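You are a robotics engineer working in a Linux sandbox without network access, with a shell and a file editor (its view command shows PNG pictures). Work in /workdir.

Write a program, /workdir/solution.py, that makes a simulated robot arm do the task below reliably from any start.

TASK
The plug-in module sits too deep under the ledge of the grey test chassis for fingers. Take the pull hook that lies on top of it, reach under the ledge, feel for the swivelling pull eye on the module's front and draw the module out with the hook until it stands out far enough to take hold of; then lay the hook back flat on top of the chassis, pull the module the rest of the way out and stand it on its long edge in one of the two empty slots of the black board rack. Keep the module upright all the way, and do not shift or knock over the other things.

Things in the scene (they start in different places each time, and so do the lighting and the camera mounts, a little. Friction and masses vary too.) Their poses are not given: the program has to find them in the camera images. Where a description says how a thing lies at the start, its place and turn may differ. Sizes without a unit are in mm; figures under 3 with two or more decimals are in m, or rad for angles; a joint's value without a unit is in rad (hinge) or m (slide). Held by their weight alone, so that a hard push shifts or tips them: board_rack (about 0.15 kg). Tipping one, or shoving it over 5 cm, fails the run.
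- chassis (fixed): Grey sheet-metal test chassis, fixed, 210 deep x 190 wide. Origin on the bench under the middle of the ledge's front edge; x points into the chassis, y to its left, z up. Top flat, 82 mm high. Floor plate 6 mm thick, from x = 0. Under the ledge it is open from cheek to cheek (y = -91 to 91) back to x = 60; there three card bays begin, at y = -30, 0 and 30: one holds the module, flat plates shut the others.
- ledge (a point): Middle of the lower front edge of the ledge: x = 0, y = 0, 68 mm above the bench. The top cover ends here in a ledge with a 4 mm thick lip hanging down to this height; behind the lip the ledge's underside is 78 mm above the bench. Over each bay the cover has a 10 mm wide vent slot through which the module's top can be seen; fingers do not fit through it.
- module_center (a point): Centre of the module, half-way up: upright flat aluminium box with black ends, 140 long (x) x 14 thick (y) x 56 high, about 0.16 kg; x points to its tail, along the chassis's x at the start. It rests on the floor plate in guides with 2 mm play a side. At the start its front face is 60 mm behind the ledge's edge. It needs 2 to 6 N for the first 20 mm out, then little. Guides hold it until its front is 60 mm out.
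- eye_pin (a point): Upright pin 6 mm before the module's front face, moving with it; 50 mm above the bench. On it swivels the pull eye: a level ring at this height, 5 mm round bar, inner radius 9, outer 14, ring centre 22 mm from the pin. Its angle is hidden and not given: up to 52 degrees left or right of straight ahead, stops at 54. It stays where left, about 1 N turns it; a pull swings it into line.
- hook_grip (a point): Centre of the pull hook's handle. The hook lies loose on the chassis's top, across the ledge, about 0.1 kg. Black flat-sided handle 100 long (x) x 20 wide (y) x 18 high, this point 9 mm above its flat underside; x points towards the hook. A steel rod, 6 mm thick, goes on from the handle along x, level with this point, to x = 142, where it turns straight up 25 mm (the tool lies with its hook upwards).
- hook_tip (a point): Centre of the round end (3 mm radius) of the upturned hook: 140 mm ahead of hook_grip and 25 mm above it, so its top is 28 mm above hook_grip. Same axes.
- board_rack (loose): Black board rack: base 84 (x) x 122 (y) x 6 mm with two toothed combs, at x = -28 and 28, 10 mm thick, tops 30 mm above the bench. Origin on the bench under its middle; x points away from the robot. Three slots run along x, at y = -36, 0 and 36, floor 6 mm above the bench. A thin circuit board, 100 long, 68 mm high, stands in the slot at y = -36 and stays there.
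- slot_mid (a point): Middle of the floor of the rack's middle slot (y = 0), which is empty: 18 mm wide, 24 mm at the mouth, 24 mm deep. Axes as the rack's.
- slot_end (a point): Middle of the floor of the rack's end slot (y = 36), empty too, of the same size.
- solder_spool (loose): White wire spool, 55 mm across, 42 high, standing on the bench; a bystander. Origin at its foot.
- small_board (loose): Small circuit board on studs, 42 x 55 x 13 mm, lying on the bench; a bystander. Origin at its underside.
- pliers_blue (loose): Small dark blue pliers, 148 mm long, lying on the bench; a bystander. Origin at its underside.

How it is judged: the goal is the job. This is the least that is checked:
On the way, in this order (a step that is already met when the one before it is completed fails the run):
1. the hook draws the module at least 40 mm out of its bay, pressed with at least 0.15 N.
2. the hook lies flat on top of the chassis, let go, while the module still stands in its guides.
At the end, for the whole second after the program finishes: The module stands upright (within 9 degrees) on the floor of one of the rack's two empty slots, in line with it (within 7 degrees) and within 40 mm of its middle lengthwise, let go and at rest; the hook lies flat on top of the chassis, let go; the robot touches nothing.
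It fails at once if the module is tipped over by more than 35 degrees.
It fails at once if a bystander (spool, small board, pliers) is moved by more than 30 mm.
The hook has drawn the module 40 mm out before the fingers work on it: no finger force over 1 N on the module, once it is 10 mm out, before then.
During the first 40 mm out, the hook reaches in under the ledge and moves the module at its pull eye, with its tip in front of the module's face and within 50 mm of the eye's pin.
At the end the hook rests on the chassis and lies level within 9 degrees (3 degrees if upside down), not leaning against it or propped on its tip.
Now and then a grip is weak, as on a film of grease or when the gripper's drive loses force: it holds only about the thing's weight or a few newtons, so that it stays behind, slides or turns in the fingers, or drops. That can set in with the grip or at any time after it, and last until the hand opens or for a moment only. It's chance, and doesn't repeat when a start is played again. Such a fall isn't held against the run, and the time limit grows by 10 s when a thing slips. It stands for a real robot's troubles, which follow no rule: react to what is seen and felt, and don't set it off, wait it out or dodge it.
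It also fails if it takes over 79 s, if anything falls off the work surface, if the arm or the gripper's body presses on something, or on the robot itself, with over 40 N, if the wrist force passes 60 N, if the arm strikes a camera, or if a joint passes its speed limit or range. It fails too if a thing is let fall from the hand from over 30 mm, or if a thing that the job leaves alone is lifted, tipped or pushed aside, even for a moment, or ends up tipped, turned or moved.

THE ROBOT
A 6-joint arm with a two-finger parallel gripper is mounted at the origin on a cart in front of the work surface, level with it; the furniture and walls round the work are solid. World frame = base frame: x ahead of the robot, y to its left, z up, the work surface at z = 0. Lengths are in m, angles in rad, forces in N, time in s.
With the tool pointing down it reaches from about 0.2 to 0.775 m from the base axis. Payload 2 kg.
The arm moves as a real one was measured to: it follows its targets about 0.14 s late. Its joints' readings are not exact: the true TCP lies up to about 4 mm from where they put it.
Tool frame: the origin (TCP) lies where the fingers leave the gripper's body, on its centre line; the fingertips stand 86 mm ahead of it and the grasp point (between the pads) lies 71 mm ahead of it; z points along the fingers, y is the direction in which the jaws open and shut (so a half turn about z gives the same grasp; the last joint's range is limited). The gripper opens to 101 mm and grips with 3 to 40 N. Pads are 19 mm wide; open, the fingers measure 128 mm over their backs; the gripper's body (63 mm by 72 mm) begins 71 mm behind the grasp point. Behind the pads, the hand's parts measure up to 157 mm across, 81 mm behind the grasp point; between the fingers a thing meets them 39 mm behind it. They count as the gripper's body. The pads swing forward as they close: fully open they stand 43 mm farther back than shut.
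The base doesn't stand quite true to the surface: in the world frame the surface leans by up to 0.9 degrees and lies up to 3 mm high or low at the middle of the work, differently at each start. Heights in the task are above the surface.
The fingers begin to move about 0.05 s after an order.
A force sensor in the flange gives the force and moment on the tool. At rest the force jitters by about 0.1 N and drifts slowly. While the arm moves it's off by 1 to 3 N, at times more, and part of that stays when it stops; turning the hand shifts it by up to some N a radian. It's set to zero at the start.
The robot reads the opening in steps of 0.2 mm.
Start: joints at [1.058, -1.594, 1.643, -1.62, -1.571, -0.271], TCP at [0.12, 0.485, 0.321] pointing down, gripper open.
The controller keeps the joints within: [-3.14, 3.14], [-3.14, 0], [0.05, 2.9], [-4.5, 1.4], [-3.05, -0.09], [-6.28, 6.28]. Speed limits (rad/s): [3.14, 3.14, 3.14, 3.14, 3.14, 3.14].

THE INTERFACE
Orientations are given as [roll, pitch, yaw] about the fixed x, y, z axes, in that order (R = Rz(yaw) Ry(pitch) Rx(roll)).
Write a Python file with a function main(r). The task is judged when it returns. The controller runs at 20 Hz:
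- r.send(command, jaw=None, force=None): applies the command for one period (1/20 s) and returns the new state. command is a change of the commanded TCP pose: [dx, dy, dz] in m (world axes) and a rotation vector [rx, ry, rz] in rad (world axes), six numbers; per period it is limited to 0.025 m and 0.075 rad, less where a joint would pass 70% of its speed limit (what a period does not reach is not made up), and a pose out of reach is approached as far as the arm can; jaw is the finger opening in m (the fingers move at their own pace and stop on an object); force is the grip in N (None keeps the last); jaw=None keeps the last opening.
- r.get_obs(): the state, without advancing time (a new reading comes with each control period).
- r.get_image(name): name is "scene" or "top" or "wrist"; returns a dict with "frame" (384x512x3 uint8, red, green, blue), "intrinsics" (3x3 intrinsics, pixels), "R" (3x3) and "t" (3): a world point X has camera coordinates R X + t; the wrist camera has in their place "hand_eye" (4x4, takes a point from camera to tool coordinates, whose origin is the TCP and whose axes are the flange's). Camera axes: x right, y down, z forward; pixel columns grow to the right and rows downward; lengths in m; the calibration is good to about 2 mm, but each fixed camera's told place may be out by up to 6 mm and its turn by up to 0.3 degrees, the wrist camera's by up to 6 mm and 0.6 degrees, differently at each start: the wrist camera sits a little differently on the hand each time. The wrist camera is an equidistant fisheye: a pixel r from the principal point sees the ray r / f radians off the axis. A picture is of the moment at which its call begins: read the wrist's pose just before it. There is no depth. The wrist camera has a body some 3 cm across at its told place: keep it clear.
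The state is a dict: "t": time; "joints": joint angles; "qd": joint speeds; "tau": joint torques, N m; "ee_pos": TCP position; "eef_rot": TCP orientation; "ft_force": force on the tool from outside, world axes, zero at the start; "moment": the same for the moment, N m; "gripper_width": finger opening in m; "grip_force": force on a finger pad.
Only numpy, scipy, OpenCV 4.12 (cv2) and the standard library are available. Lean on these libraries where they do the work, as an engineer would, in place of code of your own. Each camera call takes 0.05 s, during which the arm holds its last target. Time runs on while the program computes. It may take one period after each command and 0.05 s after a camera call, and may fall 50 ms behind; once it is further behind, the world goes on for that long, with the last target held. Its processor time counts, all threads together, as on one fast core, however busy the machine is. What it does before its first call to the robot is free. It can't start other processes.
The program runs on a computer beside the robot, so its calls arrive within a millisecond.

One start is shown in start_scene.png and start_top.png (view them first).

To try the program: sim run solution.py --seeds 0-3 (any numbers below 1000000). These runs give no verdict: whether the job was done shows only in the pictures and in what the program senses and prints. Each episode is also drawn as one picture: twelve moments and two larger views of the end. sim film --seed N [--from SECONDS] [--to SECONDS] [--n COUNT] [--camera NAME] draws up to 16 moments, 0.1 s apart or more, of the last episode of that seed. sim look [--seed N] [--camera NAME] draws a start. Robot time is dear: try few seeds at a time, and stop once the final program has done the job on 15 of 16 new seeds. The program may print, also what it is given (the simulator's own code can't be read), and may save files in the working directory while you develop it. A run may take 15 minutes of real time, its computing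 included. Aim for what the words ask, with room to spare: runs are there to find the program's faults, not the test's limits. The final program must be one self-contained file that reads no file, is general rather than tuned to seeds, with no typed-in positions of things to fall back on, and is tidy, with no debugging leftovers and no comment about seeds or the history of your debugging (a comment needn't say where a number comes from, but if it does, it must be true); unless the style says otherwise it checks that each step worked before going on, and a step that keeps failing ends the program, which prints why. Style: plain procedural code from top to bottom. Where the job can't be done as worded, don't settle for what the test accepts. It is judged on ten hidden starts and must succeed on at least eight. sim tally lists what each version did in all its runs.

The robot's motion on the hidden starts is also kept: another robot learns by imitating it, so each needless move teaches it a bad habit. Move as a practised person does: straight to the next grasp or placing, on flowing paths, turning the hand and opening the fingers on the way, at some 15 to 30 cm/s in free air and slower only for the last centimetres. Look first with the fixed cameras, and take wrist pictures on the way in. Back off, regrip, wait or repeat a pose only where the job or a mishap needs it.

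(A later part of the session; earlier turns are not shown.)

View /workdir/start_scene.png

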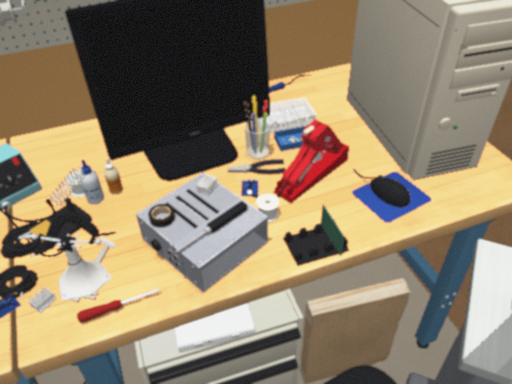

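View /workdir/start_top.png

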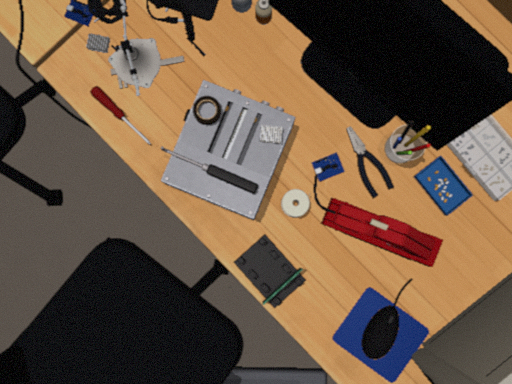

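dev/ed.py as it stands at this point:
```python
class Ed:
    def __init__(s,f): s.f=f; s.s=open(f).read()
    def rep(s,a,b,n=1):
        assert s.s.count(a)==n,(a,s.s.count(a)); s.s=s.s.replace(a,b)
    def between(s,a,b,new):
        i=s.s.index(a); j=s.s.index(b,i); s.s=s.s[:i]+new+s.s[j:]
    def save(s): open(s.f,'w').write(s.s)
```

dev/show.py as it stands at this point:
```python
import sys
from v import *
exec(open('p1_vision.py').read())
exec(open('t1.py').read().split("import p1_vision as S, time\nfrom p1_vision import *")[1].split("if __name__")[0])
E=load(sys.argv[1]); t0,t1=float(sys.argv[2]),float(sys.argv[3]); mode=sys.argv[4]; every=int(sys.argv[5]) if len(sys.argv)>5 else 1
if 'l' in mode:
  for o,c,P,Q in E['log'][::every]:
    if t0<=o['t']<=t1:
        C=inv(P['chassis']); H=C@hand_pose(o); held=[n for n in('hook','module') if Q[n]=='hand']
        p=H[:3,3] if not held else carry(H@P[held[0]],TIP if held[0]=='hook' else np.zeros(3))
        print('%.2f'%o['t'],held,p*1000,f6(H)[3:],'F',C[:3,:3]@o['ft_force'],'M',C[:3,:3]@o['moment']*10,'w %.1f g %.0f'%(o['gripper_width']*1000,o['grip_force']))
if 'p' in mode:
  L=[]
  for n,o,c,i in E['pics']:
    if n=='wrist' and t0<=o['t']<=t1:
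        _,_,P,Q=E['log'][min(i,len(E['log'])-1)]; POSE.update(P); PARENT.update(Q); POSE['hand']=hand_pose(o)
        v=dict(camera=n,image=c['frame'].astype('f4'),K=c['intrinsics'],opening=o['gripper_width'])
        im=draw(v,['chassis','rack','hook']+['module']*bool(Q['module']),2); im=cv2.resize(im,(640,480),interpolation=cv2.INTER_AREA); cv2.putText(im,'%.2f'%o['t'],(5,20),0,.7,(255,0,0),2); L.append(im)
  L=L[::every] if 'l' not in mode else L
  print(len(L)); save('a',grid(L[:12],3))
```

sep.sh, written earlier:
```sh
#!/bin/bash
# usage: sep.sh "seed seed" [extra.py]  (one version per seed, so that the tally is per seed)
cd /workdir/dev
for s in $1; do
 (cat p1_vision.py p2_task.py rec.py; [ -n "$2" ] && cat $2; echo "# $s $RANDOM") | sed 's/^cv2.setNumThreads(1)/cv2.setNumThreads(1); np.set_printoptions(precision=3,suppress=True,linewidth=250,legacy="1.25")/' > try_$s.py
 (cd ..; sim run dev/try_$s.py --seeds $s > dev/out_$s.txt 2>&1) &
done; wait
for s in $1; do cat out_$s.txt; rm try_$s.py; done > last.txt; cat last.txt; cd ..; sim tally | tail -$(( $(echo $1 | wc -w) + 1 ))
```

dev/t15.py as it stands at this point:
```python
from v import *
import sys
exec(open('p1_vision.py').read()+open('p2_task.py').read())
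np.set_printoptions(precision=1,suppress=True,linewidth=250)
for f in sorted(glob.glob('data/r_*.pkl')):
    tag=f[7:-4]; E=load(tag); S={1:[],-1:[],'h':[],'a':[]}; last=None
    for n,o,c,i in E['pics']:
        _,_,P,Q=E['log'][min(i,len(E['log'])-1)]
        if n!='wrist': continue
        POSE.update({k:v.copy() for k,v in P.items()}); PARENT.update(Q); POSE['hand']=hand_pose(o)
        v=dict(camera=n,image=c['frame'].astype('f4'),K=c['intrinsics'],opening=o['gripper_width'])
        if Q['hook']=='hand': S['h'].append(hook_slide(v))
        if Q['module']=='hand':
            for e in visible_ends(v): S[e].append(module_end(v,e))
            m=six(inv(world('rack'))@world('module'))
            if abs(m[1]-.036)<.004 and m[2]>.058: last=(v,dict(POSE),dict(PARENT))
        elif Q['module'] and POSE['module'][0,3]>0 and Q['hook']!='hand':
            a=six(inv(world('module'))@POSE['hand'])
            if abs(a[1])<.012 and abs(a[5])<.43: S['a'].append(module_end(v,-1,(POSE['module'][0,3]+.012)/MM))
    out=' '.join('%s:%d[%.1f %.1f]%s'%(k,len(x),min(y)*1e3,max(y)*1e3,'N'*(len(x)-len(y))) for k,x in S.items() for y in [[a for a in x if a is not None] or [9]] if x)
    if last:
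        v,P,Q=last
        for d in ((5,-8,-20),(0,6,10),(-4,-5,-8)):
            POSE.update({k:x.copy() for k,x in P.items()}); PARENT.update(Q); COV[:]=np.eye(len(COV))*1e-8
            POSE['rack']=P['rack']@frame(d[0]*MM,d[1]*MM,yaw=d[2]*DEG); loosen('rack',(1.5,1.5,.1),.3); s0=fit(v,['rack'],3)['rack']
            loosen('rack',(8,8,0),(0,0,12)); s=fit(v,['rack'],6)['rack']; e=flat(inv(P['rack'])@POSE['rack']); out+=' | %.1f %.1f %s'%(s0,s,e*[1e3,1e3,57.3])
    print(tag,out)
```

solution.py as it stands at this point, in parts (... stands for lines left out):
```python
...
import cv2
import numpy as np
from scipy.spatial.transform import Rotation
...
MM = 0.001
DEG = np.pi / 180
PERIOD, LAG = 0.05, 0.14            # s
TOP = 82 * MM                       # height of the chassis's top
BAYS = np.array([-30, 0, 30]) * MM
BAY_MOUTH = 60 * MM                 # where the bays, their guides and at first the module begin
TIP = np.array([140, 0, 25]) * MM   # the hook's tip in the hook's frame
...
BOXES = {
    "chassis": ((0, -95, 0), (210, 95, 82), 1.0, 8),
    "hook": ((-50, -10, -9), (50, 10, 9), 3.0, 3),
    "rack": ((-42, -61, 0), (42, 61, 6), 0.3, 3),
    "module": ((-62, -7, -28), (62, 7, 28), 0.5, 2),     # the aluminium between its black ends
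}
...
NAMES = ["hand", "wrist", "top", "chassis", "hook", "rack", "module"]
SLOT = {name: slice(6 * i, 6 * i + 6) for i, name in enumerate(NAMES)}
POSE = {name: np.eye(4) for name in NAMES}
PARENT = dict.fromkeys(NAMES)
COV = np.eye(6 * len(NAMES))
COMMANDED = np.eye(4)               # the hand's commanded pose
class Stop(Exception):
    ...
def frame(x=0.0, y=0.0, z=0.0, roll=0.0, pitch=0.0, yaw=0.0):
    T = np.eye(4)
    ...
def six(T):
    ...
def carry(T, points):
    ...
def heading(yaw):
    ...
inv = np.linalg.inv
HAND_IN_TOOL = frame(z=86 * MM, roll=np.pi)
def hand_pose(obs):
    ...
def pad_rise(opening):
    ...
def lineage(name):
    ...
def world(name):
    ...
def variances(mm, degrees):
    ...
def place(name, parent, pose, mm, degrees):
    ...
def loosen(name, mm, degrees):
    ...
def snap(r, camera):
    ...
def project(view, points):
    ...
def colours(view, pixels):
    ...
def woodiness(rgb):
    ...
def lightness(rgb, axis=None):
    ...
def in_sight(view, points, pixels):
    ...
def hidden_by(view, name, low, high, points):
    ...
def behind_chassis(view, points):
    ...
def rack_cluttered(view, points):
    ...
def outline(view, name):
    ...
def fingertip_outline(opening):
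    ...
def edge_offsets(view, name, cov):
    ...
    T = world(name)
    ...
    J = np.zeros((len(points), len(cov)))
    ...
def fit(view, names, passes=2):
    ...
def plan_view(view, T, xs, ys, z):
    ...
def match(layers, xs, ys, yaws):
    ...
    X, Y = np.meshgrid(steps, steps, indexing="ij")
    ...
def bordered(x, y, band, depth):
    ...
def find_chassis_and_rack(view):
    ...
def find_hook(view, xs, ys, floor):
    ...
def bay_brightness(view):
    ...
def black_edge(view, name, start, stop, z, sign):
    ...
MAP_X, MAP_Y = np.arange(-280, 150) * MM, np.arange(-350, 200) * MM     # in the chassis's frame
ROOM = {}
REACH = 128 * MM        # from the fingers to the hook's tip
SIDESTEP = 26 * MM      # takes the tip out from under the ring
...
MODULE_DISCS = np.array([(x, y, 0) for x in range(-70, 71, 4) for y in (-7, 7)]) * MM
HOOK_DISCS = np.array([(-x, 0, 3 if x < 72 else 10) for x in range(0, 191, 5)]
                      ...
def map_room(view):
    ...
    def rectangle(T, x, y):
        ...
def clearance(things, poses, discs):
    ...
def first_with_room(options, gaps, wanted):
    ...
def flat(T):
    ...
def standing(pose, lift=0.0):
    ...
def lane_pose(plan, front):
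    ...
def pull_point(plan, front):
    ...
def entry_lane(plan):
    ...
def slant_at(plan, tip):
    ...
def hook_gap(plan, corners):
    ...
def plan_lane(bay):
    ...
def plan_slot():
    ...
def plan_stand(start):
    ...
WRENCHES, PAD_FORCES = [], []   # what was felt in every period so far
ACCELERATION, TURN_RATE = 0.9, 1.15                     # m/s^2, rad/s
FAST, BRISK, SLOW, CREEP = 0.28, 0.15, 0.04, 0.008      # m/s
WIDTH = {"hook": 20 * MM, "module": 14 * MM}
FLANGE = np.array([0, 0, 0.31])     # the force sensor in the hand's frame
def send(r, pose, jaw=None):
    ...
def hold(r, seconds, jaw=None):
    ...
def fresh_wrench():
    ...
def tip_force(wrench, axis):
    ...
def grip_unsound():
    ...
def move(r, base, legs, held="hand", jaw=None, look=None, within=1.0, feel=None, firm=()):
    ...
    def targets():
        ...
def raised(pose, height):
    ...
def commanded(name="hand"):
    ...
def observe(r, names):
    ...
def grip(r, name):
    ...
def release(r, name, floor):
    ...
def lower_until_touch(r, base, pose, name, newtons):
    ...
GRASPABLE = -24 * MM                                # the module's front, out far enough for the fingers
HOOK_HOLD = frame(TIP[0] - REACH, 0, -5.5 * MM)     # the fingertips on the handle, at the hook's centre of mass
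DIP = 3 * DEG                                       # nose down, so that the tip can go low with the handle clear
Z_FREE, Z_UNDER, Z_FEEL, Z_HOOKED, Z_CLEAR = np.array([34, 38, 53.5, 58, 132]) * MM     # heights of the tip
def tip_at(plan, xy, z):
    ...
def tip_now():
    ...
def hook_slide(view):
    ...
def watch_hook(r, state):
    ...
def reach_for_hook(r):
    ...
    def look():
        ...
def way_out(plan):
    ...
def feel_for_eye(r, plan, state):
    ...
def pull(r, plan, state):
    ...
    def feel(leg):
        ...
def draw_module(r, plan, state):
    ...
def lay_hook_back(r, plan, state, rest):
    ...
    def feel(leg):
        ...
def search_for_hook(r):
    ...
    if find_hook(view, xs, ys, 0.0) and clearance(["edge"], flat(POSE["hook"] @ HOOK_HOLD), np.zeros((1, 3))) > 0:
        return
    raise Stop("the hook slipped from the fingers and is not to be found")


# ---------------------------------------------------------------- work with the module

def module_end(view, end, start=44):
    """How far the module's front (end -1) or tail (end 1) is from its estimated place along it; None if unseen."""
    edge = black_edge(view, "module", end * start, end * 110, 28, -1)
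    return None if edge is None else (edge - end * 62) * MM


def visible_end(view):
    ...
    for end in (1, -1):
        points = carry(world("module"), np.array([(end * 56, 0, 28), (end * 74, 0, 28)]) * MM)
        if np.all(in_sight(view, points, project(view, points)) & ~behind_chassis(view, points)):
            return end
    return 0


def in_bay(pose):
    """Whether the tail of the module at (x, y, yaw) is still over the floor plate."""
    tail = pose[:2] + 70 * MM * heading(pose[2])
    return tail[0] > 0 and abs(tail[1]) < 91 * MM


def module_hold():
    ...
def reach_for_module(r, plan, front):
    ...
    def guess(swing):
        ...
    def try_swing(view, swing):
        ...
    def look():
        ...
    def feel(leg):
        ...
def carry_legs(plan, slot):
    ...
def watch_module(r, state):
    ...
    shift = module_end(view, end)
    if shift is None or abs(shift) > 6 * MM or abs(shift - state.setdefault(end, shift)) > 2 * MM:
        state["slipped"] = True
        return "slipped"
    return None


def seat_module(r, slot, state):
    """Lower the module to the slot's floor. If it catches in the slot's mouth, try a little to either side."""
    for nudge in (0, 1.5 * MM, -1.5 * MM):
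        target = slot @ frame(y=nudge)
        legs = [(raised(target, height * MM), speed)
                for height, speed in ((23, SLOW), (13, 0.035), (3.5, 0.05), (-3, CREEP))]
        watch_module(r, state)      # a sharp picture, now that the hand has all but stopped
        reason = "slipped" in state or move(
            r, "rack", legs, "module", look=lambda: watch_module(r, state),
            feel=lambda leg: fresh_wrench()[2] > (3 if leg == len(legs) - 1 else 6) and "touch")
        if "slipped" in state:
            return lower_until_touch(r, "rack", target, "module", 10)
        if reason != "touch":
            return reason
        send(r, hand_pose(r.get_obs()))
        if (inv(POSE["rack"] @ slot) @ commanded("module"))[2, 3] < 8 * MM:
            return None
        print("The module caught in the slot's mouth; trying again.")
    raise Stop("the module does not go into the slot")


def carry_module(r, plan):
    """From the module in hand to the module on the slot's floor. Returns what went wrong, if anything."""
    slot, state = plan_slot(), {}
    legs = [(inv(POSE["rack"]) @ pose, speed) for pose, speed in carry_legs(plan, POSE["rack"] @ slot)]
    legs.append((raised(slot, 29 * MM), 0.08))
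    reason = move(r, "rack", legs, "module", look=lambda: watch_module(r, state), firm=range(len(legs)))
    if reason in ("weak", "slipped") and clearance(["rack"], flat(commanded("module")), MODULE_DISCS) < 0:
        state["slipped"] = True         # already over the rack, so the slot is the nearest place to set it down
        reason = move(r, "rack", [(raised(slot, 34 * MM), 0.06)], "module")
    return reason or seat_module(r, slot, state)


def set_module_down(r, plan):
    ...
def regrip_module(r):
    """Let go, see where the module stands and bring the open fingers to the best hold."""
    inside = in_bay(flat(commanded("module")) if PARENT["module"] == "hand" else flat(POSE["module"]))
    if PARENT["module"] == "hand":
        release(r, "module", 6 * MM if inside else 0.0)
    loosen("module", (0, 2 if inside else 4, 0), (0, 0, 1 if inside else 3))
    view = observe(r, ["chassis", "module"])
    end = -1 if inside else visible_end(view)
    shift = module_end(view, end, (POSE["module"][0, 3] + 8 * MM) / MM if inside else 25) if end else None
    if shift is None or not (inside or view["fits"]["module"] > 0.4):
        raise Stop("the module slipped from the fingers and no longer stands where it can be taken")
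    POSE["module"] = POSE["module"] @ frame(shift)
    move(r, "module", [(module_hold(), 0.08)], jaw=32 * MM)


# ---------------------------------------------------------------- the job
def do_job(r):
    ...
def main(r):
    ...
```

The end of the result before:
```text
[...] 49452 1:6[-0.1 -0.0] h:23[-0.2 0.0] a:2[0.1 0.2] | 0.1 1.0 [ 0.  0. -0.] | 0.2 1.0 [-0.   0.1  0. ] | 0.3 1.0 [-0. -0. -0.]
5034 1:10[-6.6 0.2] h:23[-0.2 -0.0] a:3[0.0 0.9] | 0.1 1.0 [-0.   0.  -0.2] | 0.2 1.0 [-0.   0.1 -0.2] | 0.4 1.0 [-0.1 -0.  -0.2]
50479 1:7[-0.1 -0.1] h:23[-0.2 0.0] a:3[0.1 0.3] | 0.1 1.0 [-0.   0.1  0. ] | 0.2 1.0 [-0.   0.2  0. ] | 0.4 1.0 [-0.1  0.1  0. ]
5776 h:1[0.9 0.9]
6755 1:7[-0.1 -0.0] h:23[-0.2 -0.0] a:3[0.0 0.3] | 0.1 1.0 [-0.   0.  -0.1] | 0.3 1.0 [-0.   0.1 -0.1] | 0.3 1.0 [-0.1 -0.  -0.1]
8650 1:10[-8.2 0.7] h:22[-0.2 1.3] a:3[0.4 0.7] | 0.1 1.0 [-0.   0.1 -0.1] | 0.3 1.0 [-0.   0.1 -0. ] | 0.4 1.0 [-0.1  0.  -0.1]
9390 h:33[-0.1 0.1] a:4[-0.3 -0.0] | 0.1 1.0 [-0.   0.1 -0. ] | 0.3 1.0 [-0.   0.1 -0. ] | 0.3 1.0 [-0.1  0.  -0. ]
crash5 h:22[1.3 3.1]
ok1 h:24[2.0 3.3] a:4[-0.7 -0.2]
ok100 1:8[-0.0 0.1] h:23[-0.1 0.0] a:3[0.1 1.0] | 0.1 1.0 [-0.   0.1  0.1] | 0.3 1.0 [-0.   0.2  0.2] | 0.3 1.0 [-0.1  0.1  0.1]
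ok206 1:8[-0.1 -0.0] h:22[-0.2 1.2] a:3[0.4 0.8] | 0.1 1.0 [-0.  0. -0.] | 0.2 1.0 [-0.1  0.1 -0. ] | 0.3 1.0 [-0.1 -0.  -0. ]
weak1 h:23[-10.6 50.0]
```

```bash
cd /workdir/dev; python3 - <<'E'
from ed import Ed
e=Ed('p2_task.py')
e.between('def visible_ends','def in_bay','''def visible_ends(view):
    """Which of the module's ends the camera should see: the tail (1), and the front (-1) between the fingers."""
    tail = carry(world("module"), np.array([(56, 0, 28), (70, 0, 28)]) * MM)
    tail_seen = np.all(in_sight(view, tail, project(view, tail)) & ~behind_chassis(view, tail))
    front_seen = (inv(POSE["hand"]) @ world("module"))[0, 3] > 25 * MM
    return [end for end, seen in ((1, tail_seen), (-1, front_seen)) if seen]


''')
e.rep('def module_end(view, end, start=44)','def module_end(view, end, start=48)')
e.save()
E
python3 t15.py | cut -d'|' -f1; sed -i 's/^DUR = .*/DUR = {"8650": (0.95, 1.15), "5034": (1.9, 9), "22357": (9, 9), "4672": (9, 9)}/' w3.py; ./sep.sh "206 100 204 27" w3.py | grep -v "DBG slide" | awk '/DBG carry/{printf "%s:%s:%.1f ", substr($3,1,4), $4, $5*1000; next}{print}' | cut -c1-420
```

```text
14497 h:1[1.4 1.4]
22357 1:9[0.3 9.8] -1:4[10.7 11.5] h:26[-0.1 0.2] a:2[0.2 0.3] 
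24768 -1:12[-0.2 0.2] h:27[-0.1 0.1] a:3[-0.4 0.3] 
30700 -1:13[0.1 0.3] h:23[-0.5 0.0] a:3[-1.4 0.1] 
36457 1:9[-2.4 2.3] -1:5[-1.5 -1.4] h:29[-0.1 0.1] a:4[-1.8 2.2] 
36481 1:7[0.0 0.3] -1:11[-0.4 -0.1] h:21[-2.4 0.0] a:3[-6.9 -6.7] 
37406 1:10[-0.1 -0.0] -1:13[0.2 0.3] h:29[1.5 1.6] a:3[1.4 2.1] 
39297 1:8[-0.0 0.2] -1:11[-0.0 0.1] h:30[-0.1 0.8] a:3[0.3 0.5] 
40756 1:7[-0.1 0.0] -1:10[-0.3 0.1] h:36[-0.3 0.0] a:3[0.2 0.4] 
41108 1:6[-1.9 -1.9] -1:9[-0.9 -0.7] h:27[1.3 1.4] a:3[3.9 4.2] 
41210 1:8[-0.0 0.2] -1:11[0.3 0.6] h:28[1.4 1.5] a:3[1.7 2.4] 
42477 -1:13[-0.0 0.4] h:33[-0.3 0.2] a:3[-1.8 -0.9] 
46414 1:8[-0.1 0.0] -1:11[-0.0 0.3] h:23[0.0 0.2] a:2[0.2 0.3] 
4672 -1:13[0.1 0.3] h:32[-0.1 0.1] a:3[-0.1 0.0] 
4817 -1:13[-0.0 0.9] h:29[-0.1 0.2] a:4[-0.5 0.5] 
48863 1:7[0.0 0.0] -1:10[0.1 0.4] h:54[-0.1 0.1] a:8[-20.5 0.3] 
49452 1:6[-0.1 -0.0] -1:9[-0.0 0.1] h:23[-0.2 0.0] a:2[0.1 0.2] 
5034 1:10[-6.6 0.2] -1:5[-0.3 2.1] h:23[-0.2 -0.0] a:3[0.0 0.9] 
50479 1:7[-0.1 -0.1] -1:10[0.1 0.1] h:23[-0.2 0.0] a:3[0.1 0.3] 
5776 h:1[0.9 0.9]
6755 1:7[-0.1 -0.0] -1:10[-0.2 0.3] h:23[-0.2 -0.0] a:3[0.0 0.3] 
8650 1:10[-8.2 0.7] -1:5[-0.5 0.1] h:22[-0.2 1.3] a:3[0.4 0.7] 
9390 -1:14[0.1 0.3] h:33[-0.1 0.1] a:4[-0.3 -0.0] 
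crash5 h:22[1.3 3.1]
ok1 h:24[2.0 3.3] a:4[-0.7 -0.2]
ok100 1:8[-0.0 0.1] -1:11[-0.4 0.1] h:23[-0.1 0.0] a:3[0.1 1.0] 
ok206 1:8[-0.1 -0.0] -1:11[0.1 0.3] h:22[-0.2 1.2] a:3[0.4 0.8] 
weak1 h:23[-10.6 50.0]
seed 206: ran (26.47 s, 0.12 s of it while the program computed)
  peaks (forces smoothed over 0.04 s; joint_speed as a share of its limit): {'wrist_N': 25.51, 'joint_speed': 0.46}
  printed:
    REC 8650
    DBG plan {'bay': 0.0, 'swing': 0.0, 'drawn': -0.044, 'pivot': 0, 'slant': 0.0, 'entry': 1, 'exit': 1} 0.04700000000000001
    DBG touch 7.575 [-0.013  0.009] [-0.022 -0.004]
    DBG pull None 10.475 2.169111060983056
    DBG lay None 13.475 [ 60.468 110.592 116.661]
    DBG laid None -6.435234901258013e-05 13.875
    DBG module 15.875 1.0 0.0006943222116114071 [ 26.587  -0.188  33.883  -0.016  -0.046 -18.428]
    DBG module 16.075 1.0 0.0003536954291927046 [ 26.74   -0.254  33.846  -0.03   -0.069 -20.493]
    DBG module 16.425 1.0 0.0003133357896791864 [ 26.771  -0.458  33.817   1.166  -0.09  -24.92 ]
17.1:-1:0.2 17.4:-1:0.2 17.8:-1:0.2 18.1:1:-4.7     Taking a new grip on the module (slipped).
    DBG regrip 20.375 False [1, -1] 1.2898724760262326e-05 {'chassis': 0.9487179487179487, 'module': 1.0} [-77.617 -77.721  28.03   -0.793   0.769  -1.506]
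21.5:1:0.6 21.9:1:0.6 22.2:1:0.7 22.6:1:0.6     DBG sight {'chassis': 0.975, 'rack': 1.0}
23.0:1:0.6 23.4:1:0.6 23.7:1:0.6     DBG seat 24.125 [ 0.026 -0.002  0.64  -0.007 -0.119  0.18 ]
    DBG end {'rack': 0.8974358974358975, 'module': 0.9157303370786517} 0.03605564240709985 -0.09849875215212495 0.0026102757609806986 25.125
    The module stands in the rack's end slot and the hook lies on the chassis.
seed 206 drawn, picture: /workdir/pics/film_102_206.png
1 run
seed 100: ran (25.83 s, 0.13 s of it while the program computed)
  peaks (forces smoothed over 0.04 s; joint_speed as a share of its limit): {'wrist_N': 15.98, 'joint_speed': 0.44}
  printed:
    REC 5034
    DBG plan {'bay': -0.03, 'swing': 0.0, 'drawn': -0.044, 'pivot': 0, 'slant': 0.0, 'entry': 1, 'exit': 1} 0.037000000000000005
    DBG touch 8.1333 [-0.013  0.006] [-0.02  -0.009]
    DBG pull None 11.0833 1.867326494434333
    DBG lay None 14.4333 [ 10.115 102.348 116.724]
    DBG laid None -1.6661063041937043e-05 14.8333
    DBG module 16.6833 0.9791666666666666 0.00034316961587405357 [ 26.128 -29.403  33.992   0.904   0.039 -54.17 ]
    DBG module 17.0833 1.0 0.00036987336384459725 [ 26.22  -29.727  33.93    1.589   0.004 -54.205]
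    DBG module 17.4333 1.0 0.0003476332364382202 [ 26.284 -29.73   33.864   3.368  -0.015 -51.385]
18.1:-1:0.0 18.4:-1:0.1 18.8:-1:-0.0 19.1:1:-1.7 19.1:-1:0.4 19.5:1:-1.6 19.5:-1:0.3 19.8:1:-1.5 19.8:-1:0.2 20.2:1:-6.4     DBG sight {'chassis': 1.0, 'rack': 0.5294117647058824}
    DBG end {'rack': 0.5, 'module': 0.9925373134328358} 0.05088479853310332 -0.4551187989619376 -0.0001807907872203245 24.4833
    Stopped: the module does not stand in the slot
seed 100 drawn, picture: /workdir/pics/film_103_100.png
1 run
seed 204: ran (23.22 s, 0.12 s of it while the program computed)
  peaks (forces smoothed over 0.04 s; joint_speed as a share of its limit): {'wrist_N': 9.59, 'joint_speed': 0.46}
  printed:
    REC 22357
    DBG plan {'bay': 0.0, 'swing': 0.0, 'drawn': -0.044, 'pivot': 0, 'slant': 0.0, 'entry': 1, 'exit': 1} 0.04700000000000001
    DBG touch 7.525 [-0.012  0.019] [-0.021  0.006]
    DBG pull None 10.475 2.0863606596668007
    DBG lay None 13.625 [ 42.661  95.32  116.681]
    DBG laid None 0.0007573834449407926 14.025
    DBG module 15.875 0.96875 0.0005504240281810198 [26.44  -0.774 33.929  0.132 -0.004 20.421]
    DBG module 16.225 0.9782608695652174 0.00043104919435029386 [26.628 -0.799 33.881  1.337 -0.062 21.768]
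17.0:-1:0.2 17.4:-1:0.2 17.7:-1:0.2 18.1:1:0.2 18.1:-1:0.2 18.4:1:0.1 18.4:-1:0.1 18.8:1:0.1 18.8:-1:0.1 19.1:1:0.1 19.1:-1:0.1 19.5:1:0.0 19.5:-1:0.1     DBG sight {'chassis': 1.0, 'rack': 1.0}
19.9:1:0.0 19.9:-1:0.1 20.3:1:-0.0 20.3:-1:0.1 20.6:1:-0.0 20.6:-1:0.1     DBG seat 20.875 [-0.079 -0.013  1.754 -0.115  0.32   0.364]
    DBG end {'rack': 1.0, 'module': 0.9893617021276596} 0.03651024799080815 -0.2857958891201156 0.00022384815283389516 21.875
    The module stands in the rack's end slot and the hook lies on the chassis.
seed 204 drawn, picture: /workdir/pics/film_104_204.png
1 run
seed 27: ran (25.17 s, 0.12 s of it while the program computed)
  peaks (forces smoothed over 0.04 s; joint_speed as a share of its limit): {'wrist_N': 7.61, 'joint_speed': 0.45}
  printed:
    REC 4672
    DBG plan {'bay': 0.0, 'swing': -0.10471975511965978, 'drawn': -0.028, 'pivot': 0, 'slant': -0.4363323129985824, 'entry': 1, 'exit': 1} 0.013346189737319946
    DBG touch 8.4167 [-0.012  0.015] [-0.022  0.002]
    DBG pull None 11.1167 2.5633589904188003
    DBG lay None 14.8167 [ 19.838 104.628 116.605]
    DBG laid None 0.0008941985798706327 15.2167
    DBG module 17.0667 1.0 6.590251865242181e-05 [ 44.61    3.935  34.013  -0.365  -0.043 -79.168]
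    DBG module 17.4667 1.0 0.0001957690905794678 [ 44.562   3.825  34.01   -0.255  -0.055 -78.107]
    DBG module 17.8167 1.0 0.0001789379008445735 [ 44.567   3.815  33.997  -0.224  -0.076 -77.529]
18.5:-1:0.0 18.8:-1:0.1 19.2:-1:0.1 19.5:-1:-0.0 19.9:-1:-0.2 20.2:-1:-0.4 20.6:-1:-0.6 20.9:-1:-0.6 21.3:-1:-0.6     DBG sight {'chassis': 1.0, 'rack': 1.0}
21.7:-1:-0.6 22.1:-1:-0.6 22.4:-1:-0.6     DBG seat 22.8167 [-0.073 -0.007  0.53  -0.067  0.344  0.038]
    DBG end {'rack': 1.0, 'module': 1.0} 0.03597448992771743 0.19737120265996097 2.7891227225332216e-05 23.8167
    The module stands in the rack's end slot and the hook lies on the chassis.
seed 27 drawn, picture: /workdir/pics/film_105_27.png
1 run
version 32, dev/try.py: 2 runs, on seeds 100,206; peak wrist force 35 N, highest fall 0 mm, largest shift of a thing to be left alone 0 mm
version 33, dev/try_204.py: 1 runs, on seeds 204; peak wrist force 10 N, highest fall 1 mm, largest shift of a thing to be left alone 0 mm
version 34, dev/try_27.py: 1 runs, on seeds 27; peak wrist force 8 N, highest fall 0 mm, largest shift of a thing to be left alone 0 mm
version 35, dev/try_206.py: 1 runs, on seeds 206; peak wrist force 26 N, highest fall 0 mm, largest shift of a thing to be left alone 0 mm
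version 36, dev/try_100.py: 1 runs, on seeds 100; peak wrist force 16 N, highest fall 0 mm, largest shift of a thing to be left alone 0 mm
```

```bash
cd /workdir/dev; python3 show.py 5034 17.9 21 l 1 | cut -c1-150
```

```text
17.93 [] [-15.44 -27.38  46.29] [ 0.18 -0.03 -2.98] F [-6.15  1.71  5.05] M [0.74 2.87 0.26] w 12.4 g 35
17.98 ['module'] [ 26.47 -29.53  33.87] [ 0.18 -0.03 -2.98] F [-6.49  1.53  5.23] M [0.58 2.8  0.42] w 12.4 g 35
18.03 ['module'] [ 26.45 -29.51  33.85] [ 0.18 -0.03 -2.95] F [-5.14  2.31  3.97] M [ 1.96 -0.06  1.08] w 12.4 g 35
18.08 ['module'] [ 26.35 -29.54  33.9 ] [ 0.17 -0.04 -2.8 ] F [-4.91  3.31  1.62] M [ 3.6  -2.42  0.51] w 12.4 g 35
18.18 ['module'] [ 25.18 -29.82  33.69] [ 0.07  0.03 -1.89] F [-5.37  2.29 -1.5 ] M [ 0.25 -0.18 -0.56] w 12.4 g 35
18.23 ['module'] [ 23.82 -29.91  33.94] [ 0.04  0.03 -1.36] F [-4.51  1.68 -1.5 ] M [ 0.03 -1.03 -0.62] w 12.4 g 35
18.28 ['module'] [ 21.13 -30.    34.37] [ 0.01  0.02 -0.85] F [-4.06  0.64 -1.41] M [ 0.09 -1.26 -0.4 ] w 12.4 g 35
18.33 ['module'] [ 16.75 -30.05  34.71] [-0.    0.01 -0.5 ] F [-4.1   1.06 -2.12] M [ 0.19 -0.92 -0.52] w 12.4 g 35
18.38 ['module'] [ 10.99 -30.06  34.91] [-0.01  0.01 -0.29] F [-4.84  1.03 -1.42] M [ 0.08 -0.37 -0.46] w 12.4 g 35
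18.43 ['module'] [  4.35 -30.    35.07] [-0.01  0.   -0.17] F [-4.9   0.26 -1.96] M [ 0.06 -0.87 -0.38] w 12.4 g 35
18.53 ['module'] [-10.41 -29.85  35.25] [-0.02  0.01 -0.07] F [-5.56  1.63 -1.8 ] M [ 0.42  0.72 -0.39] w 12.4 g 35
18.58 ['module'] [-17.03 -29.86  35.33] [-0.02 -0.   -0.05] F [-4.37  1.09 -1.19] M [ 0.3  -0.76 -0.54] w 12.4 g 35
18.63 ['module'] [-24.7  -29.85  35.36] [-0.02 -0.01 -0.04] F [-4.98  1.65 -1.12] M [ 0.31  0.33 -0.42] w 12.4 g 35
18.68 ['module'] [-32.59 -29.83  35.35] [-0.02 -0.   -0.02] F [-5.2   2.08 -1.62] M [ 0.24  0.43 -0.52] w 12.4 g 35
18.73 ['module'] [-40.37 -29.81  35.36] [-0.02 -0.01 -0.01] F [-5.67  0.99 -0.16] M [ 0.11  0.47 -0.51] w 12.4 g 35
18.78 ['module'] [-48.12 -29.82  35.36] [-0.02 -0.01  0.  ] F [-5.61  1.47 -1.39] M [ 0.44 -0.38 -0.58] w 12.4 g 35
18.88 ['module'] [-63.16 -29.56  35.93] [-0.13  0.06  0.01] F [-6.    1.66 -1.89] M [ 0.41  1.48 -0.47] w 12.4 g 35
18.93 ['module'] [-68.99 -29.74  36.58] [-0.13  0.07  0.02] F [-5.91  1.11 -2.43] M [ 0.35  1.06 -0.47] w 12.4 g 35
18.98 ['module'] [-74.12 -29.97  38.29] [-0.12  0.06  0.04] F [-7.84  2.11 -2.22] M [ 0.53  4.55 -0.41] w 12.2 g 35
19.03 ['module'] [-77.8  -30.2   41.22] [-0.11  0.05  0.06] F [-6.28  0.92 -1.54] M [ 0.16  1.77 -0.45] w 12.2 g 35
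19.08 ['module'] [-80.09 -30.44  45.16] [-0.1   0.05  0.08] F [-6.45  1.23 -2.73] M [ 0.41  1.6  -0.35] w 12.2 g 35
19.13 ['module'] [-81.18 -30.78  49.97] [-0.08  0.03  0.08] F [-6.08  2.13 -1.92] M [ 1.26  1.4  -0.38] w 12.2 g 35
19.23 ['module'] [-82.27 -33.2   59.5 ] [ 0.   -0.02  0.05] F [-5.72  3.85 -2.49] M [ 2.31  1.04 -0.42] w 12.2 g 35
19.28 ['module'] [-82.42 -36.25  62.95] [ 0.   -0.02 -0.01] F [-5.51  2.96 -1.81] M [ 2.77  1.44 -0.37] w 12.2 g 35
19.33 ['module'] [-82.49 -41.73  65.63] [-0.01 -0.02 -0.12] F [-5.91  2.71 -1.09] M [ 2.17  1.24 -0.51] w 12.2 g 35
19.38 ['module'] [-82.44 -49.03  67.49] [-0.02 -0.02 -0.27] F [-4.7   3.07 -1.73] M [ 1.62  1.08 -0.46] w 12.2 g 35
19.43 ['module'] [-82.49 -57.61  68.56] [-0.03 -0.02 -0.44] F [-5.8   3.02 -1.43] M [ 1.07  1.27 -0.56] w 12.2 g 35
19.48 ['module'] [-82.59 -67.05  69.1 ] [-0.04 -0.02 -0.62] F [-6.25  2.4  -1.49] M [ 2.01  1.49 -0.5 ] w 12.2 g 35
19.58 ['module'] [-83.18 -87.17  69.27] [-0.06 -0.01 -1.  ] F [-5.73  2.15 -2.93] M [ 0.13  2.54 -0.56] w 12.2 g 35
19.63 ['module'] [-82.42 -95.85  69.39] [-0.05 -0.01 -1.14] F [-6.77  3.5  -3.35] M [ 1.1   2.98 -0.54] w 12.2 g 35
19.68 ['module'] [ -80.01 -105.25   69.46] [-0.05 -0.01 -1.29] F [-7.35  1.95 -1.64] M [-0.15  2.82 -0.52] w 12.2 g 35
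19.73 ['module'] [ -76.   -114.32   69.59] [-0.06 -0.03 -1.44] F [-5.87  2.61 -1.45] M [ 0.04  2.07 -0.43] w 12.2 g 35
19.78 ['module'] [ -71.11 -123.06   69.6 ] [-0.06 -0.02 -1.58] F [-6.78  1.87 -0.84] M [ 0.07  1.98 -0.5 ] w 12.2 g 35
19.83 ['module'] [ -65.66 -131.58   69.58] [-0.07 -0.02 -1.71] F [-6.04  2.21 -0.7 ] M [ 1.13  2.33 -0.48] w 12.2 g 35
19.93 ['module'] [ -54.22 -148.73   70.46] [-0.2  -0.03 -2.01] F [-3.87 -0.81 -6.  ] M [-0.57 -5.62 -0.69] w 13.6 g 4
19.98 ['module'] [ -48.96 -155.93   70.34] [-0.17 -0.01 -2.1 ] F [-6.63  3.48  0.4 ] M [ 2.71  1.09 -0.34] w 13.8 g 4
20.03 ['module'] [ -42.86 -163.94   70.22] [-0.15 -0.01 -2.21] F [-6.95  2.06  0.36] M [-1.21  2.41 -0.82] w 13.8 g 4
20.08 ['module'] [ -36.59 -171.97   70.09] [-0.11 -0.02 -2.33] F [-6.8   3.27  0.24] M [4.13 0.95 0.05] w 13.8 g 4
20.13 ['module'] [ -30.62 -179.93   69.85] [-0.11 -0.02 -2.45] F [-6.43  2.89 -0.61] M [ 0.67 -0.03 -0.2 ] w 13.8 g 3
20.18 ['module'] [ -25.35 -186.88   69.45] [-0.09 -0.03 -2.56] F [-6.33  1.66 -0.37] M [ 0.37  0.03 -0.03] w 13.8 g 3
20.28 ['module'] [ -18.87 -196.08   66.89] [-0.03  0.05 -2.74] F [-5.77  2.15 -0.91] M [ 0.05 -0.2  -0.4 ] w 13.8 g 3
20.33 ['module'] [ -17.38 -198.12   66.32] [-0.02  0.05 -2.76] F [-6.65  2.2  -0.73] M [ 1.14  0.65 -0.36] w 13.8 g 3
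20.38 ['module'] [ -16.44 -199.18   66.06] [-0.02  0.06 -2.77] F [-6.49  2.02 -0.7 ] M [ 1.56  1.14 -0.25] w 13.8 g 3
20.43 ['module'] [ -15.49 -199.74   66.14] [-0.03  0.05 -2.77] F [-6.46  2.09 -0.83] M [ 1.76  1.5  -0.27] w 13.8 g 3
20.48 ['module'] [ -14.44 -200.03   66.43] [-0.03  0.04 -2.77] F [-6.62  2.48 -0.53] M [ 1.7   1.53 -0.37] w 13.8 g 3
20.53 ['module'] [ -13.37 -200.22   66.78] [-0.04  0.02 -2.76] F [-6.93  2.76 -0.5 ] M [ 1.7   1.23 -0.4 ] w 13.8 g 3
20.63 ['module'] [ -11.91 -200.63   67.05] [-0.06  0.01 -2.74] F [-6.89  1.98 -0.81] M [ 1.57  1.24 -0.42] w 13.8 g 3
20.68 ['module'] [ -11.62 -200.67   67.11] [-0.06  0.01 -2.75] F [-6.8   2.08 -0.71] M [ 1.43  1.49 -0.36] w 13.8 g 3
20.73 ['module'] [ -11.29 -200.67   67.07] [-0.06  0.01 -2.78] F [-6.74  2.18 -0.76] M [ 1.34  1.78 -0.3 ] w 13.8 g 3
20.78 ['module'] [ -10.67 -200.64   66.86] [-0.06  0.01 -2.86] F [-6.36  2.19 -1.02] M [ 1.23  1.65 -0.28] w 13.8 g 3
20.83 ['module'] [  -9.77 -200.62   66.52] [-0.06  0.   -2.98] F [-5.09  2.09 -1.  ] M [ 1.28  1.39 -0.25] w 13.8 g 3
20.88 ['module'] [  -8.81 -200.64   66.13] [-0.06 -0.   -3.11] F [-6.53  1.93 -0.88] M [ 1.27  1.08 -0.26] w 13.8 g 3
20.93 ['module'] [  -8.1  -200.64   65.81] [-0.06  0.   -3.21] F [-6.71  2.38 -0.65] M [ 1.4   1.19 -0.18] w 13.8 g 3
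20.98 ['module'] [  -7.68 -200.63   65.56] [-0.06  0.   -3.27] F [-6.72  2.39 -1.16] M [ 1.37  1.18 -0.36] w 13.8 g 3
```

```bash
cd /workdir/dev; python3 - <<'E'
from ed import Ed
e=Ed('p2_task.py')
e.between('    for end in [] if "slipped"','def sight_rack','''    shifts = [] if "slipped" in state else [module_end(view, end) for end in visible_ends(view)]
    print("DBG carry", r.get_obs()["t"], shifts)
    # A module that slides shifts both ends; one that droops is seen to grow shorter.
    if None in shifts or max(map(abs, shifts), default=0) > 3 * MM or np.any(np.diff(shifts) > 1.2 * MM):
        POSE["module"] = POSE["module"] @ frame(max(shifts[0] or 0.0, 0.0))
        state["slipped"] = True
        return "slipped"
    return None


''')
e.between('    if reason in ("weak", "slipped") and clearance','    return reason or seat_module','''    if reason in ("weak", "slipped"):
        send(r, hand_pose(r.get_obs()))
        if np.linalg.norm((inv(POSE["rack"] @ slot) @ commanded("module"))[:2, 3]) < 10 * MM:
            state["slipped"] = True     # already over the slot, which is then the nearest place to set it down
            reason = move(r, "rack", [(raised(slot, 32 * MM), SLOW)], "module")
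''')
e.rep('for nudge in (0, 1.5 * MM, -1.5 * MM):','for nudge in (0, 1.5 * MM, -1.5 * MM, 0):')
e.rep('"DBG regrip", r','"DBG regrip", r')
e.save()
E
sed -i 's/^DUR = .*/DUR = {"8650": (2.05, 9), "5034": (1.9, 9), "22357": (2.2, 9), "4672": (9, 9)}/' w3.py; ./sep.sh "206 100 204" w3.py | grep -v "DBG slide\|DBG module\|DBG plan" | cut -c1-200
```

```text
seed 206: ran (27.47 s, 0.12 s of it while the program computed)
  peaks (forces smoothed over 0.04 s; joint_speed as a share of its limit): {'wrist_N': 29.57, 'joint_speed': 0.46}
  printed:
    REC 8650
    DBG touch 7.5667 [-0.013  0.009] [-0.022 -0.004]
    DBG pull None 10.4667 2.0890315289355335
    DBG lay None 13.4667 [ 60.519 110.601 116.676]
    DBG laid None -9.889025786710448e-05 13.8667
    DBG carry 17.1167 [0.00012587815376551958]
    DBG carry 17.4667 [0.0001475896514921189]
    DBG carry 17.8167 [0.00019152448663778187]
    DBG carry 18.1667 [-8.519111073260888e-05, 0.00010022172180018885]
    DBG carry 18.5167 [-7.414011237915475e-05, 0.00011900062672697231]
    DBG carry 18.8667 [-6.537994422298966e-05, 6.757023204068702e-05]
    DBG carry 19.2167 [-0.00883533175265903, 0.00203547689665249]
    Taking a new grip on the module (slipped).
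    DBG regrip 22.1167 False [1, -1] 7.720635857419468e-05 {'chassis': 1.0, 'module': 0.9893617021276596} [ -37.501 -146.193   28.069   -1.342    1.294  -70.013]
    DBG carry 23.3167 [0.00029034157439456723]
    DBG carry 23.6667 [0.0003081695795116346]
    DBG carry 24.0167 [0.0003610528077928024]
    DBG sight {'chassis': 0.975609756097561, 'rack': 0.5588235294117647}
    DBG carry 24.8167 [0.00035757553672276997]
    DBG seat 25.0667 [-0.198  6.118 24.205 -0.168  0.267 -0.759]
    The module caught in the slot's mouth; trying again.
    DBG sight {'chassis': 1.0, 'rack': 0.6176470588235294}
    DBG seat 25.2167 [ 1.064 10.725 24.212  0.132 -3.343 -0.711]
    The module caught in the slot's mouth; trying again.
    DBG sight {'chassis': 1.0, 'rack': 1.0}
    DBG carry 25.4667 [0.00040146729283751625]
    DBG seat 25.7167 [ 1.023  3.317 24.145  0.771 -3.551  0.308]
    The module caught in the slot's mouth; trying again.
    DBG sight {'chassis': 1.0, 'rack': 0.6060606060606061}
    DBG carry 25.9667 [0.0004310851795138291]
    DBG seat 26.1167 [ 1.208  9.031 23.941  1.254 -4.234  0.088]
    The module caught in the slot's mouth; trying again.
    Stopped: the module does not go into the slot
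seed 206 drawn, picture: /workdir/pics/film_108_206.png
1 run
seed 100: ran (26.17 s, 0.17 s of it while the program computed)
  peaks (forces smoothed over 0.04 s; joint_speed as a share of its limit): {'wrist_N': 16.23, 'joint_speed': 0.44}
  printed:
    REC 5034
    DBG touch 8.1667 [-0.013  0.006] [-0.02  -0.009]
    DBG pull None 11.1167 1.8764698396298067
    DBG lay None 14.4667 [ 10.374 102.452 116.668]
    DBG laid None -6.068480861583936e-05 14.8667
    DBG carry 18.1667 [2.247210889161977e-05]
    DBG carry 18.5167 [1.000371636409625e-05]
    DBG carry 18.8667 [-8.425373937024716e-05]
    DBG carry 19.2167 [-3.587956590481412e-05, -0.0002010525930797442]
    DBG carry 19.5667 [-3.3394816715919265e-05, -0.00022156190720235003]
    DBG carry 19.9167 [-2.4097646620859338e-05, -0.00022340303972843856]
    DBG carry 20.2667 [-0.006823357240913985, 0.002779696380537793]
    DBG sight {'chassis': 1.0, 'rack': 0.0}
    DBG end {'rack': 0.48717948717948717, 'module': 0.9925373134328358} 0.050945866418311225 -0.5734146420826217 -0.00020708289565687466 24.8167
    Stopped: the module does not stand in the slot
seed 100 drawn, picture: /workdir/pics/film_107_100.png
1 run
seed 204: ran (25.11 s, 0.11 s of it while the program computed)
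  peaks (forces smoothed over 0.04 s; joint_speed as a share of its limit): {'wrist_N': 15.77, 'joint_speed': 0.46}
  printed:
    REC 22357
    DBG touch 7.5083 [-0.012  0.019] [-0.021  0.006]
    DBG pull None 10.4583 2.0899793080561007
    DBG lay None 13.6083 [ 42.737  95.292 116.672]
    DBG laid None 0.0007194702279067187 14.0083
    DBG carry 17.0583 [0.00031203725346856713]
    DBG carry 17.4083 [0.0003200771232304831]
    DBG carry 17.7583 [0.00027707071870554503]
    DBG carry 18.1083 [0.0002727521153538817, 0.00023194055170075244]
    DBG carry 18.4583 [0.0001976091050837141, 0.00020587506434610958]
    DBG carry 18.8083 [0.0001535098578716898, 0.00019056332148153387]
    DBG carry 19.1583 [0.00013525485719274145, 0.000177277773193822]
    DBG carry 19.5083 [-0.005831070072012458, 0.0026009972284944142]
    DBG sight {'chassis': 1.0, 'rack': 1.0}
    DBG end {'rack': 1.0, 'module': 0.9946808510638298} 0.03594311947477144 -0.4861004324779429 0.0002847052925323794 23.7583
    The module stands in the rack's end slot and the hook lies on the chassis.
seed 204 drawn, picture: /workdir/pics/film_106_204.png
1 run
version 36, dev/try_100.py: 1 runs, on seeds 100; peak wrist force 16 N, highest fall 0 mm, largest shift of a thing to be left alone 0 mm
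version 37, dev/try_204.py: 1 runs, on seeds 204; peak wrist force 16 N, highest fall 1 mm, largest shift of a thing to be left alone 0 mm
version 38, dev/try_206.py: 1 runs, on seeds 206; peak wrist force 30 N, highest fall 0 mm, largest shift of a thing to be left alone 0 mm
version 39, dev/try_100.py: 1 runs, on seeds 100; peak wrist force 16 N, highest fall 0 mm, largest shift of a thing to be left alone 0 mm
```

```bash
cd /workdir/dev; python3 - <<'E'
from ed import Ed
e=Ed('p2_task.py')
e.between('def sight_rack','def seat_module','''def rack_moved(r):
    """Take a sharp picture of the rack. If it is not where it stood, search round there for it."""
    def try_shift(shift):
        place("rack", "chassis", old @ shift, (5, 5, 0.3), (0.1, 0.1, 6))
        return fit(view, ["rack"], 4)["rack"]

    old = POSE["rack"]
    loosen("rack", (1.5, 1.5, 0.1), 0.03)
    view = observe(r, ["chassis", "rack"])
    print("DBG sight", view["fits"])
    if view["fits"]["rack"] > 0.75:
        return False
    shifts = [frame(y=y * MM, yaw=yaw * DEG) for y in (0, -10, 10, -20, -30) for yaw in (0, -15, 15)]
    if try_shift(max(shifts, key=try_shift)) < 0.8:
        place("rack", "chassis", old, (5, 5, 0.3), (0.1, 0.1, 6))
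    print("DBG refound", flat(inv(old) @ POSE["rack"]), fit(view, ["rack"], 1))
    return True


''')
e.rep('''    for nudge in (0, 1.5 * MM, -1.5 * MM, 0):
''','''    for attempt, nudge in enumerate((0, 1.5 * MM, -1.5 * MM, 0)):
''')
e.rep('''        sight_rack(r, slot)
''','''        if rack_moved(r) or attempt:
            legs.insert(0, (raised(target, 28 * MM), SLOW))
''')
e.rep('''        if np.linalg.norm((inv(POSE["rack"] @ slot) @ commanded("module"))[:2, 3]) < 10 * MM:
''','''        if np.linalg.norm((inv(POSE["rack"] @ slot) @ commanded("module"))[:2, 3]) < 10 * MM and not rack_moved(r):
''')
e.rep('''    POSE["module"] = POSE["module"] @ frame(shift)
    move(r, "module", [(module_hold(), 0.08)], jaw=32 * MM)
''','''    POSE["module"] = POSE["module"] @ frame(shift)
    if not inside and rack_moved(r):
        print("The rack is not seen where it stood.")
    move(r, "module", [(module_hold(), 0.08)], jaw=32 * MM)
''')
e.save()
E
./sep.sh "206 100" w3.py | grep -v "DBG slide\|DBG module\|DBG plan" | cut -c1-200
```

```text
seed 206: ran (28.27 s, 0.22 s of it while the program computed)
  peaks (forces smoothed over 0.04 s; joint_speed as a share of its limit): {'wrist_N': 16.76, 'joint_speed': 0.46}
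  printed:
    REC 8650
    DBG touch 7.6083 [-0.013  0.009] [-0.022 -0.004]
    DBG pull None 10.5083 2.0885749816324517
    DBG lay None 13.5083 [ 60.594 110.509 116.663]
    DBG laid None -7.387998927332973e-05 13.9083
    DBG carry 17.1583 [0.00010963067571740482]
    DBG carry 17.5083 [0.00012260490713430984]
    DBG carry 17.8583 [0.00016698408279393817]
    DBG carry 18.2083 [-9.555875366519473e-05, 7.69598584763358e-05]
    DBG carry 18.5583 [-7.706419632496164e-05, 5.671669236834731e-05]
    DBG carry 18.9083 [-6.865068874792257e-05, 4.289931875471353e-05]
    DBG carry 19.2583 [-0.00259291092164041, 0.002821786697426994]
    Taking a new grip on the module (slipped).
    DBG regrip 22.1583 False [1, -1] 0.00011428580996399517 {'chassis': 1.0, 'module': 0.9946808510638298} [ -37.383 -145.909   28.053   -1.391    1.213  -70.344]
    DBG sight {'chassis': 1.0, 'rack': 0.08333333333333333}
    DBG refound [0. 0. 0.] {'rack': 0.0625}
    The rack is not seen where it stood.
    DBG carry 23.4667 [0.00035587826614040096]
    DBG carry 23.8167 [0.0003769199841227433]
    DBG carry 24.1667 [0.00039118196424033156]
    DBG carry 24.5167 [0.0004057184062178294]
    DBG sight {'chassis': 0.9777777777777777, 'rack': 1.0}
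    DBG carry 24.7667 [0.0004085930676652154]
    DBG carry 25.1167 [0.0004246178410120578]
    DBG carry 25.4667 [0.00043104345428395164]
    DBG seat 25.9167 [ 0.054  0.015  0.272  0.024 -0.19   0.21 ]
    DBG end {'rack': 1.0, 'module': 0.8926553672316384} 0.036073251598875894 -0.1001374894472623 0.003008390994541088 26.9167
    The module stands in the rack's end slot and the hook lies on the chassis.
seed 206 drawn, picture: /workdir/pics/film_109_206.png
1 run
seed 100: ran (31.26 s, 0.31 s of it while the program computed)
  peaks (forces smoothed over 0.04 s; joint_speed as a share of its limit): {'wrist_N': 29.69, 'joint_speed': 0.45}
  printed:
    REC 5034
    DBG touch 8.1583 [-0.013  0.006] [-0.02  -0.009]
    DBG pull None 11.1083 1.8782415564821904
    DBG lay None 14.4583 [ 10.57  102.583 116.75 ]
    DBG laid None -0.0001602427340316197 14.8583
    DBG carry 18.1583 [9.56344397384612e-06]
    DBG carry 18.5083 [1.5566676978004067e-05]
    DBG carry 18.8583 [-8.318248933539252e-05]
    DBG carry 19.2083 [-3.3127172530399204e-05, -0.0002030668357617742]
    DBG carry 19.5583 [-1.0481101013240846e-05, -0.0002370051725515907]
    DBG carry 19.9083 [-8.253426601427805e-06, -0.00025400158504848493]
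    DBG carry 20.2583 [-0.006940020034381789, 0.002843138106303712]
    Taking a new grip on the module (slipped).
    DBG regrip 23.2083 False [1, -1] 0.00026846770715725657 {'chassis': 1.0, 'module': 1.0} [ -25.317 -157.984   28.006   -0.145    1.403  -47.518]
    DBG sight {'chassis': 1.0, 'rack': 0.4166666666666667}
    DBG refound [-0. -0.  0.] {'rack': 0.0}
    The rack is not seen where it stood.
    DBG carry 24.5333 [0.00010838738472801879]
    DBG carry 24.8833 [0.00014157543563880637]
    DBG carry 25.2333 [0.00013899069437336208]
    DBG sight {'chassis': 0.8604651162790697, 'rack': 0.5588235294117647}
    DBG refound [-0.    -0.    -0.004] {'rack': 0.5588235294117647}
    DBG carry 25.7333 [0.0001364022930038047]
    DBG carry 26.0833 [0.00012898256628837145]
    DBG seat 26.1833 [ 0.088  0.311 23.738 -0.012 -0.587  0.717]
    The module caught in the slot's mouth; trying again.
    DBG sight {'chassis': 0.9, 'rack': 0.59375}
    DBG refound [-0.    -0.    -0.002] {'rack': 0.59375}
    DBG carry 26.5083 [0.00026926875436840446]
    DBG carry 26.8583 [0.0001267451559309052]
    DBG seat 26.9583 [-0.233  1.647 23.455 -0.199 -0.054  0.784]
    The module caught in the slot's mouth; trying again.
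    DBG sight {'chassis': 0.8974358974358975, 'rack': 0.6060606060606061}
    DBG refound [-0.    -0.    -0.005] {'rack': 0.6060606060606061}
    DBG seat 27.1083 [ 0.452 10.995 23.109  0.108 -2.957  2.417]
    The module caught in the slot's mouth; trying again.
    DBG sight {'chassis': 0.8974358974358975, 'rack': 1.0}
    DBG carry 27.3583 [0.0002417511675096833]
    DBG carry 27.7083 [0.00013310033098767348]
    DBG carry 28.0583 [0.00013152266068203745]
    DBG seat 28.9083 [ 0.005  0.005 -0.958  0.006 -0.058  0.037]
    DBG end {'rack': 1.0, 'module': 0.8670212765957447} 0.03571813751363992 0.31171717903495477 -0.0005081063405077657 29.9083
    The module stands in the rack's end slot and the hook lies on the chassis.
seed 100 drawn, picture: /workdir/pics/film_110_100.png
1 run
version 39, dev/try_100.py: 1 runs, on seeds 100; peak wrist force 16 N, highest fall 0 mm, largest shift of a thing to be left alone 0 mm
version 40, dev/try_206.py: 1 runs, on seeds 206; peak wrist force 17 N, highest fall 1 mm, largest shift of a thing to be left alone 0 mm
version 41, dev/try_100.py: 1 runs, on seeds 100; peak wrist force 30 N, highest fall 0 mm, largest shift of a thing to be left alone 0 mm
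```

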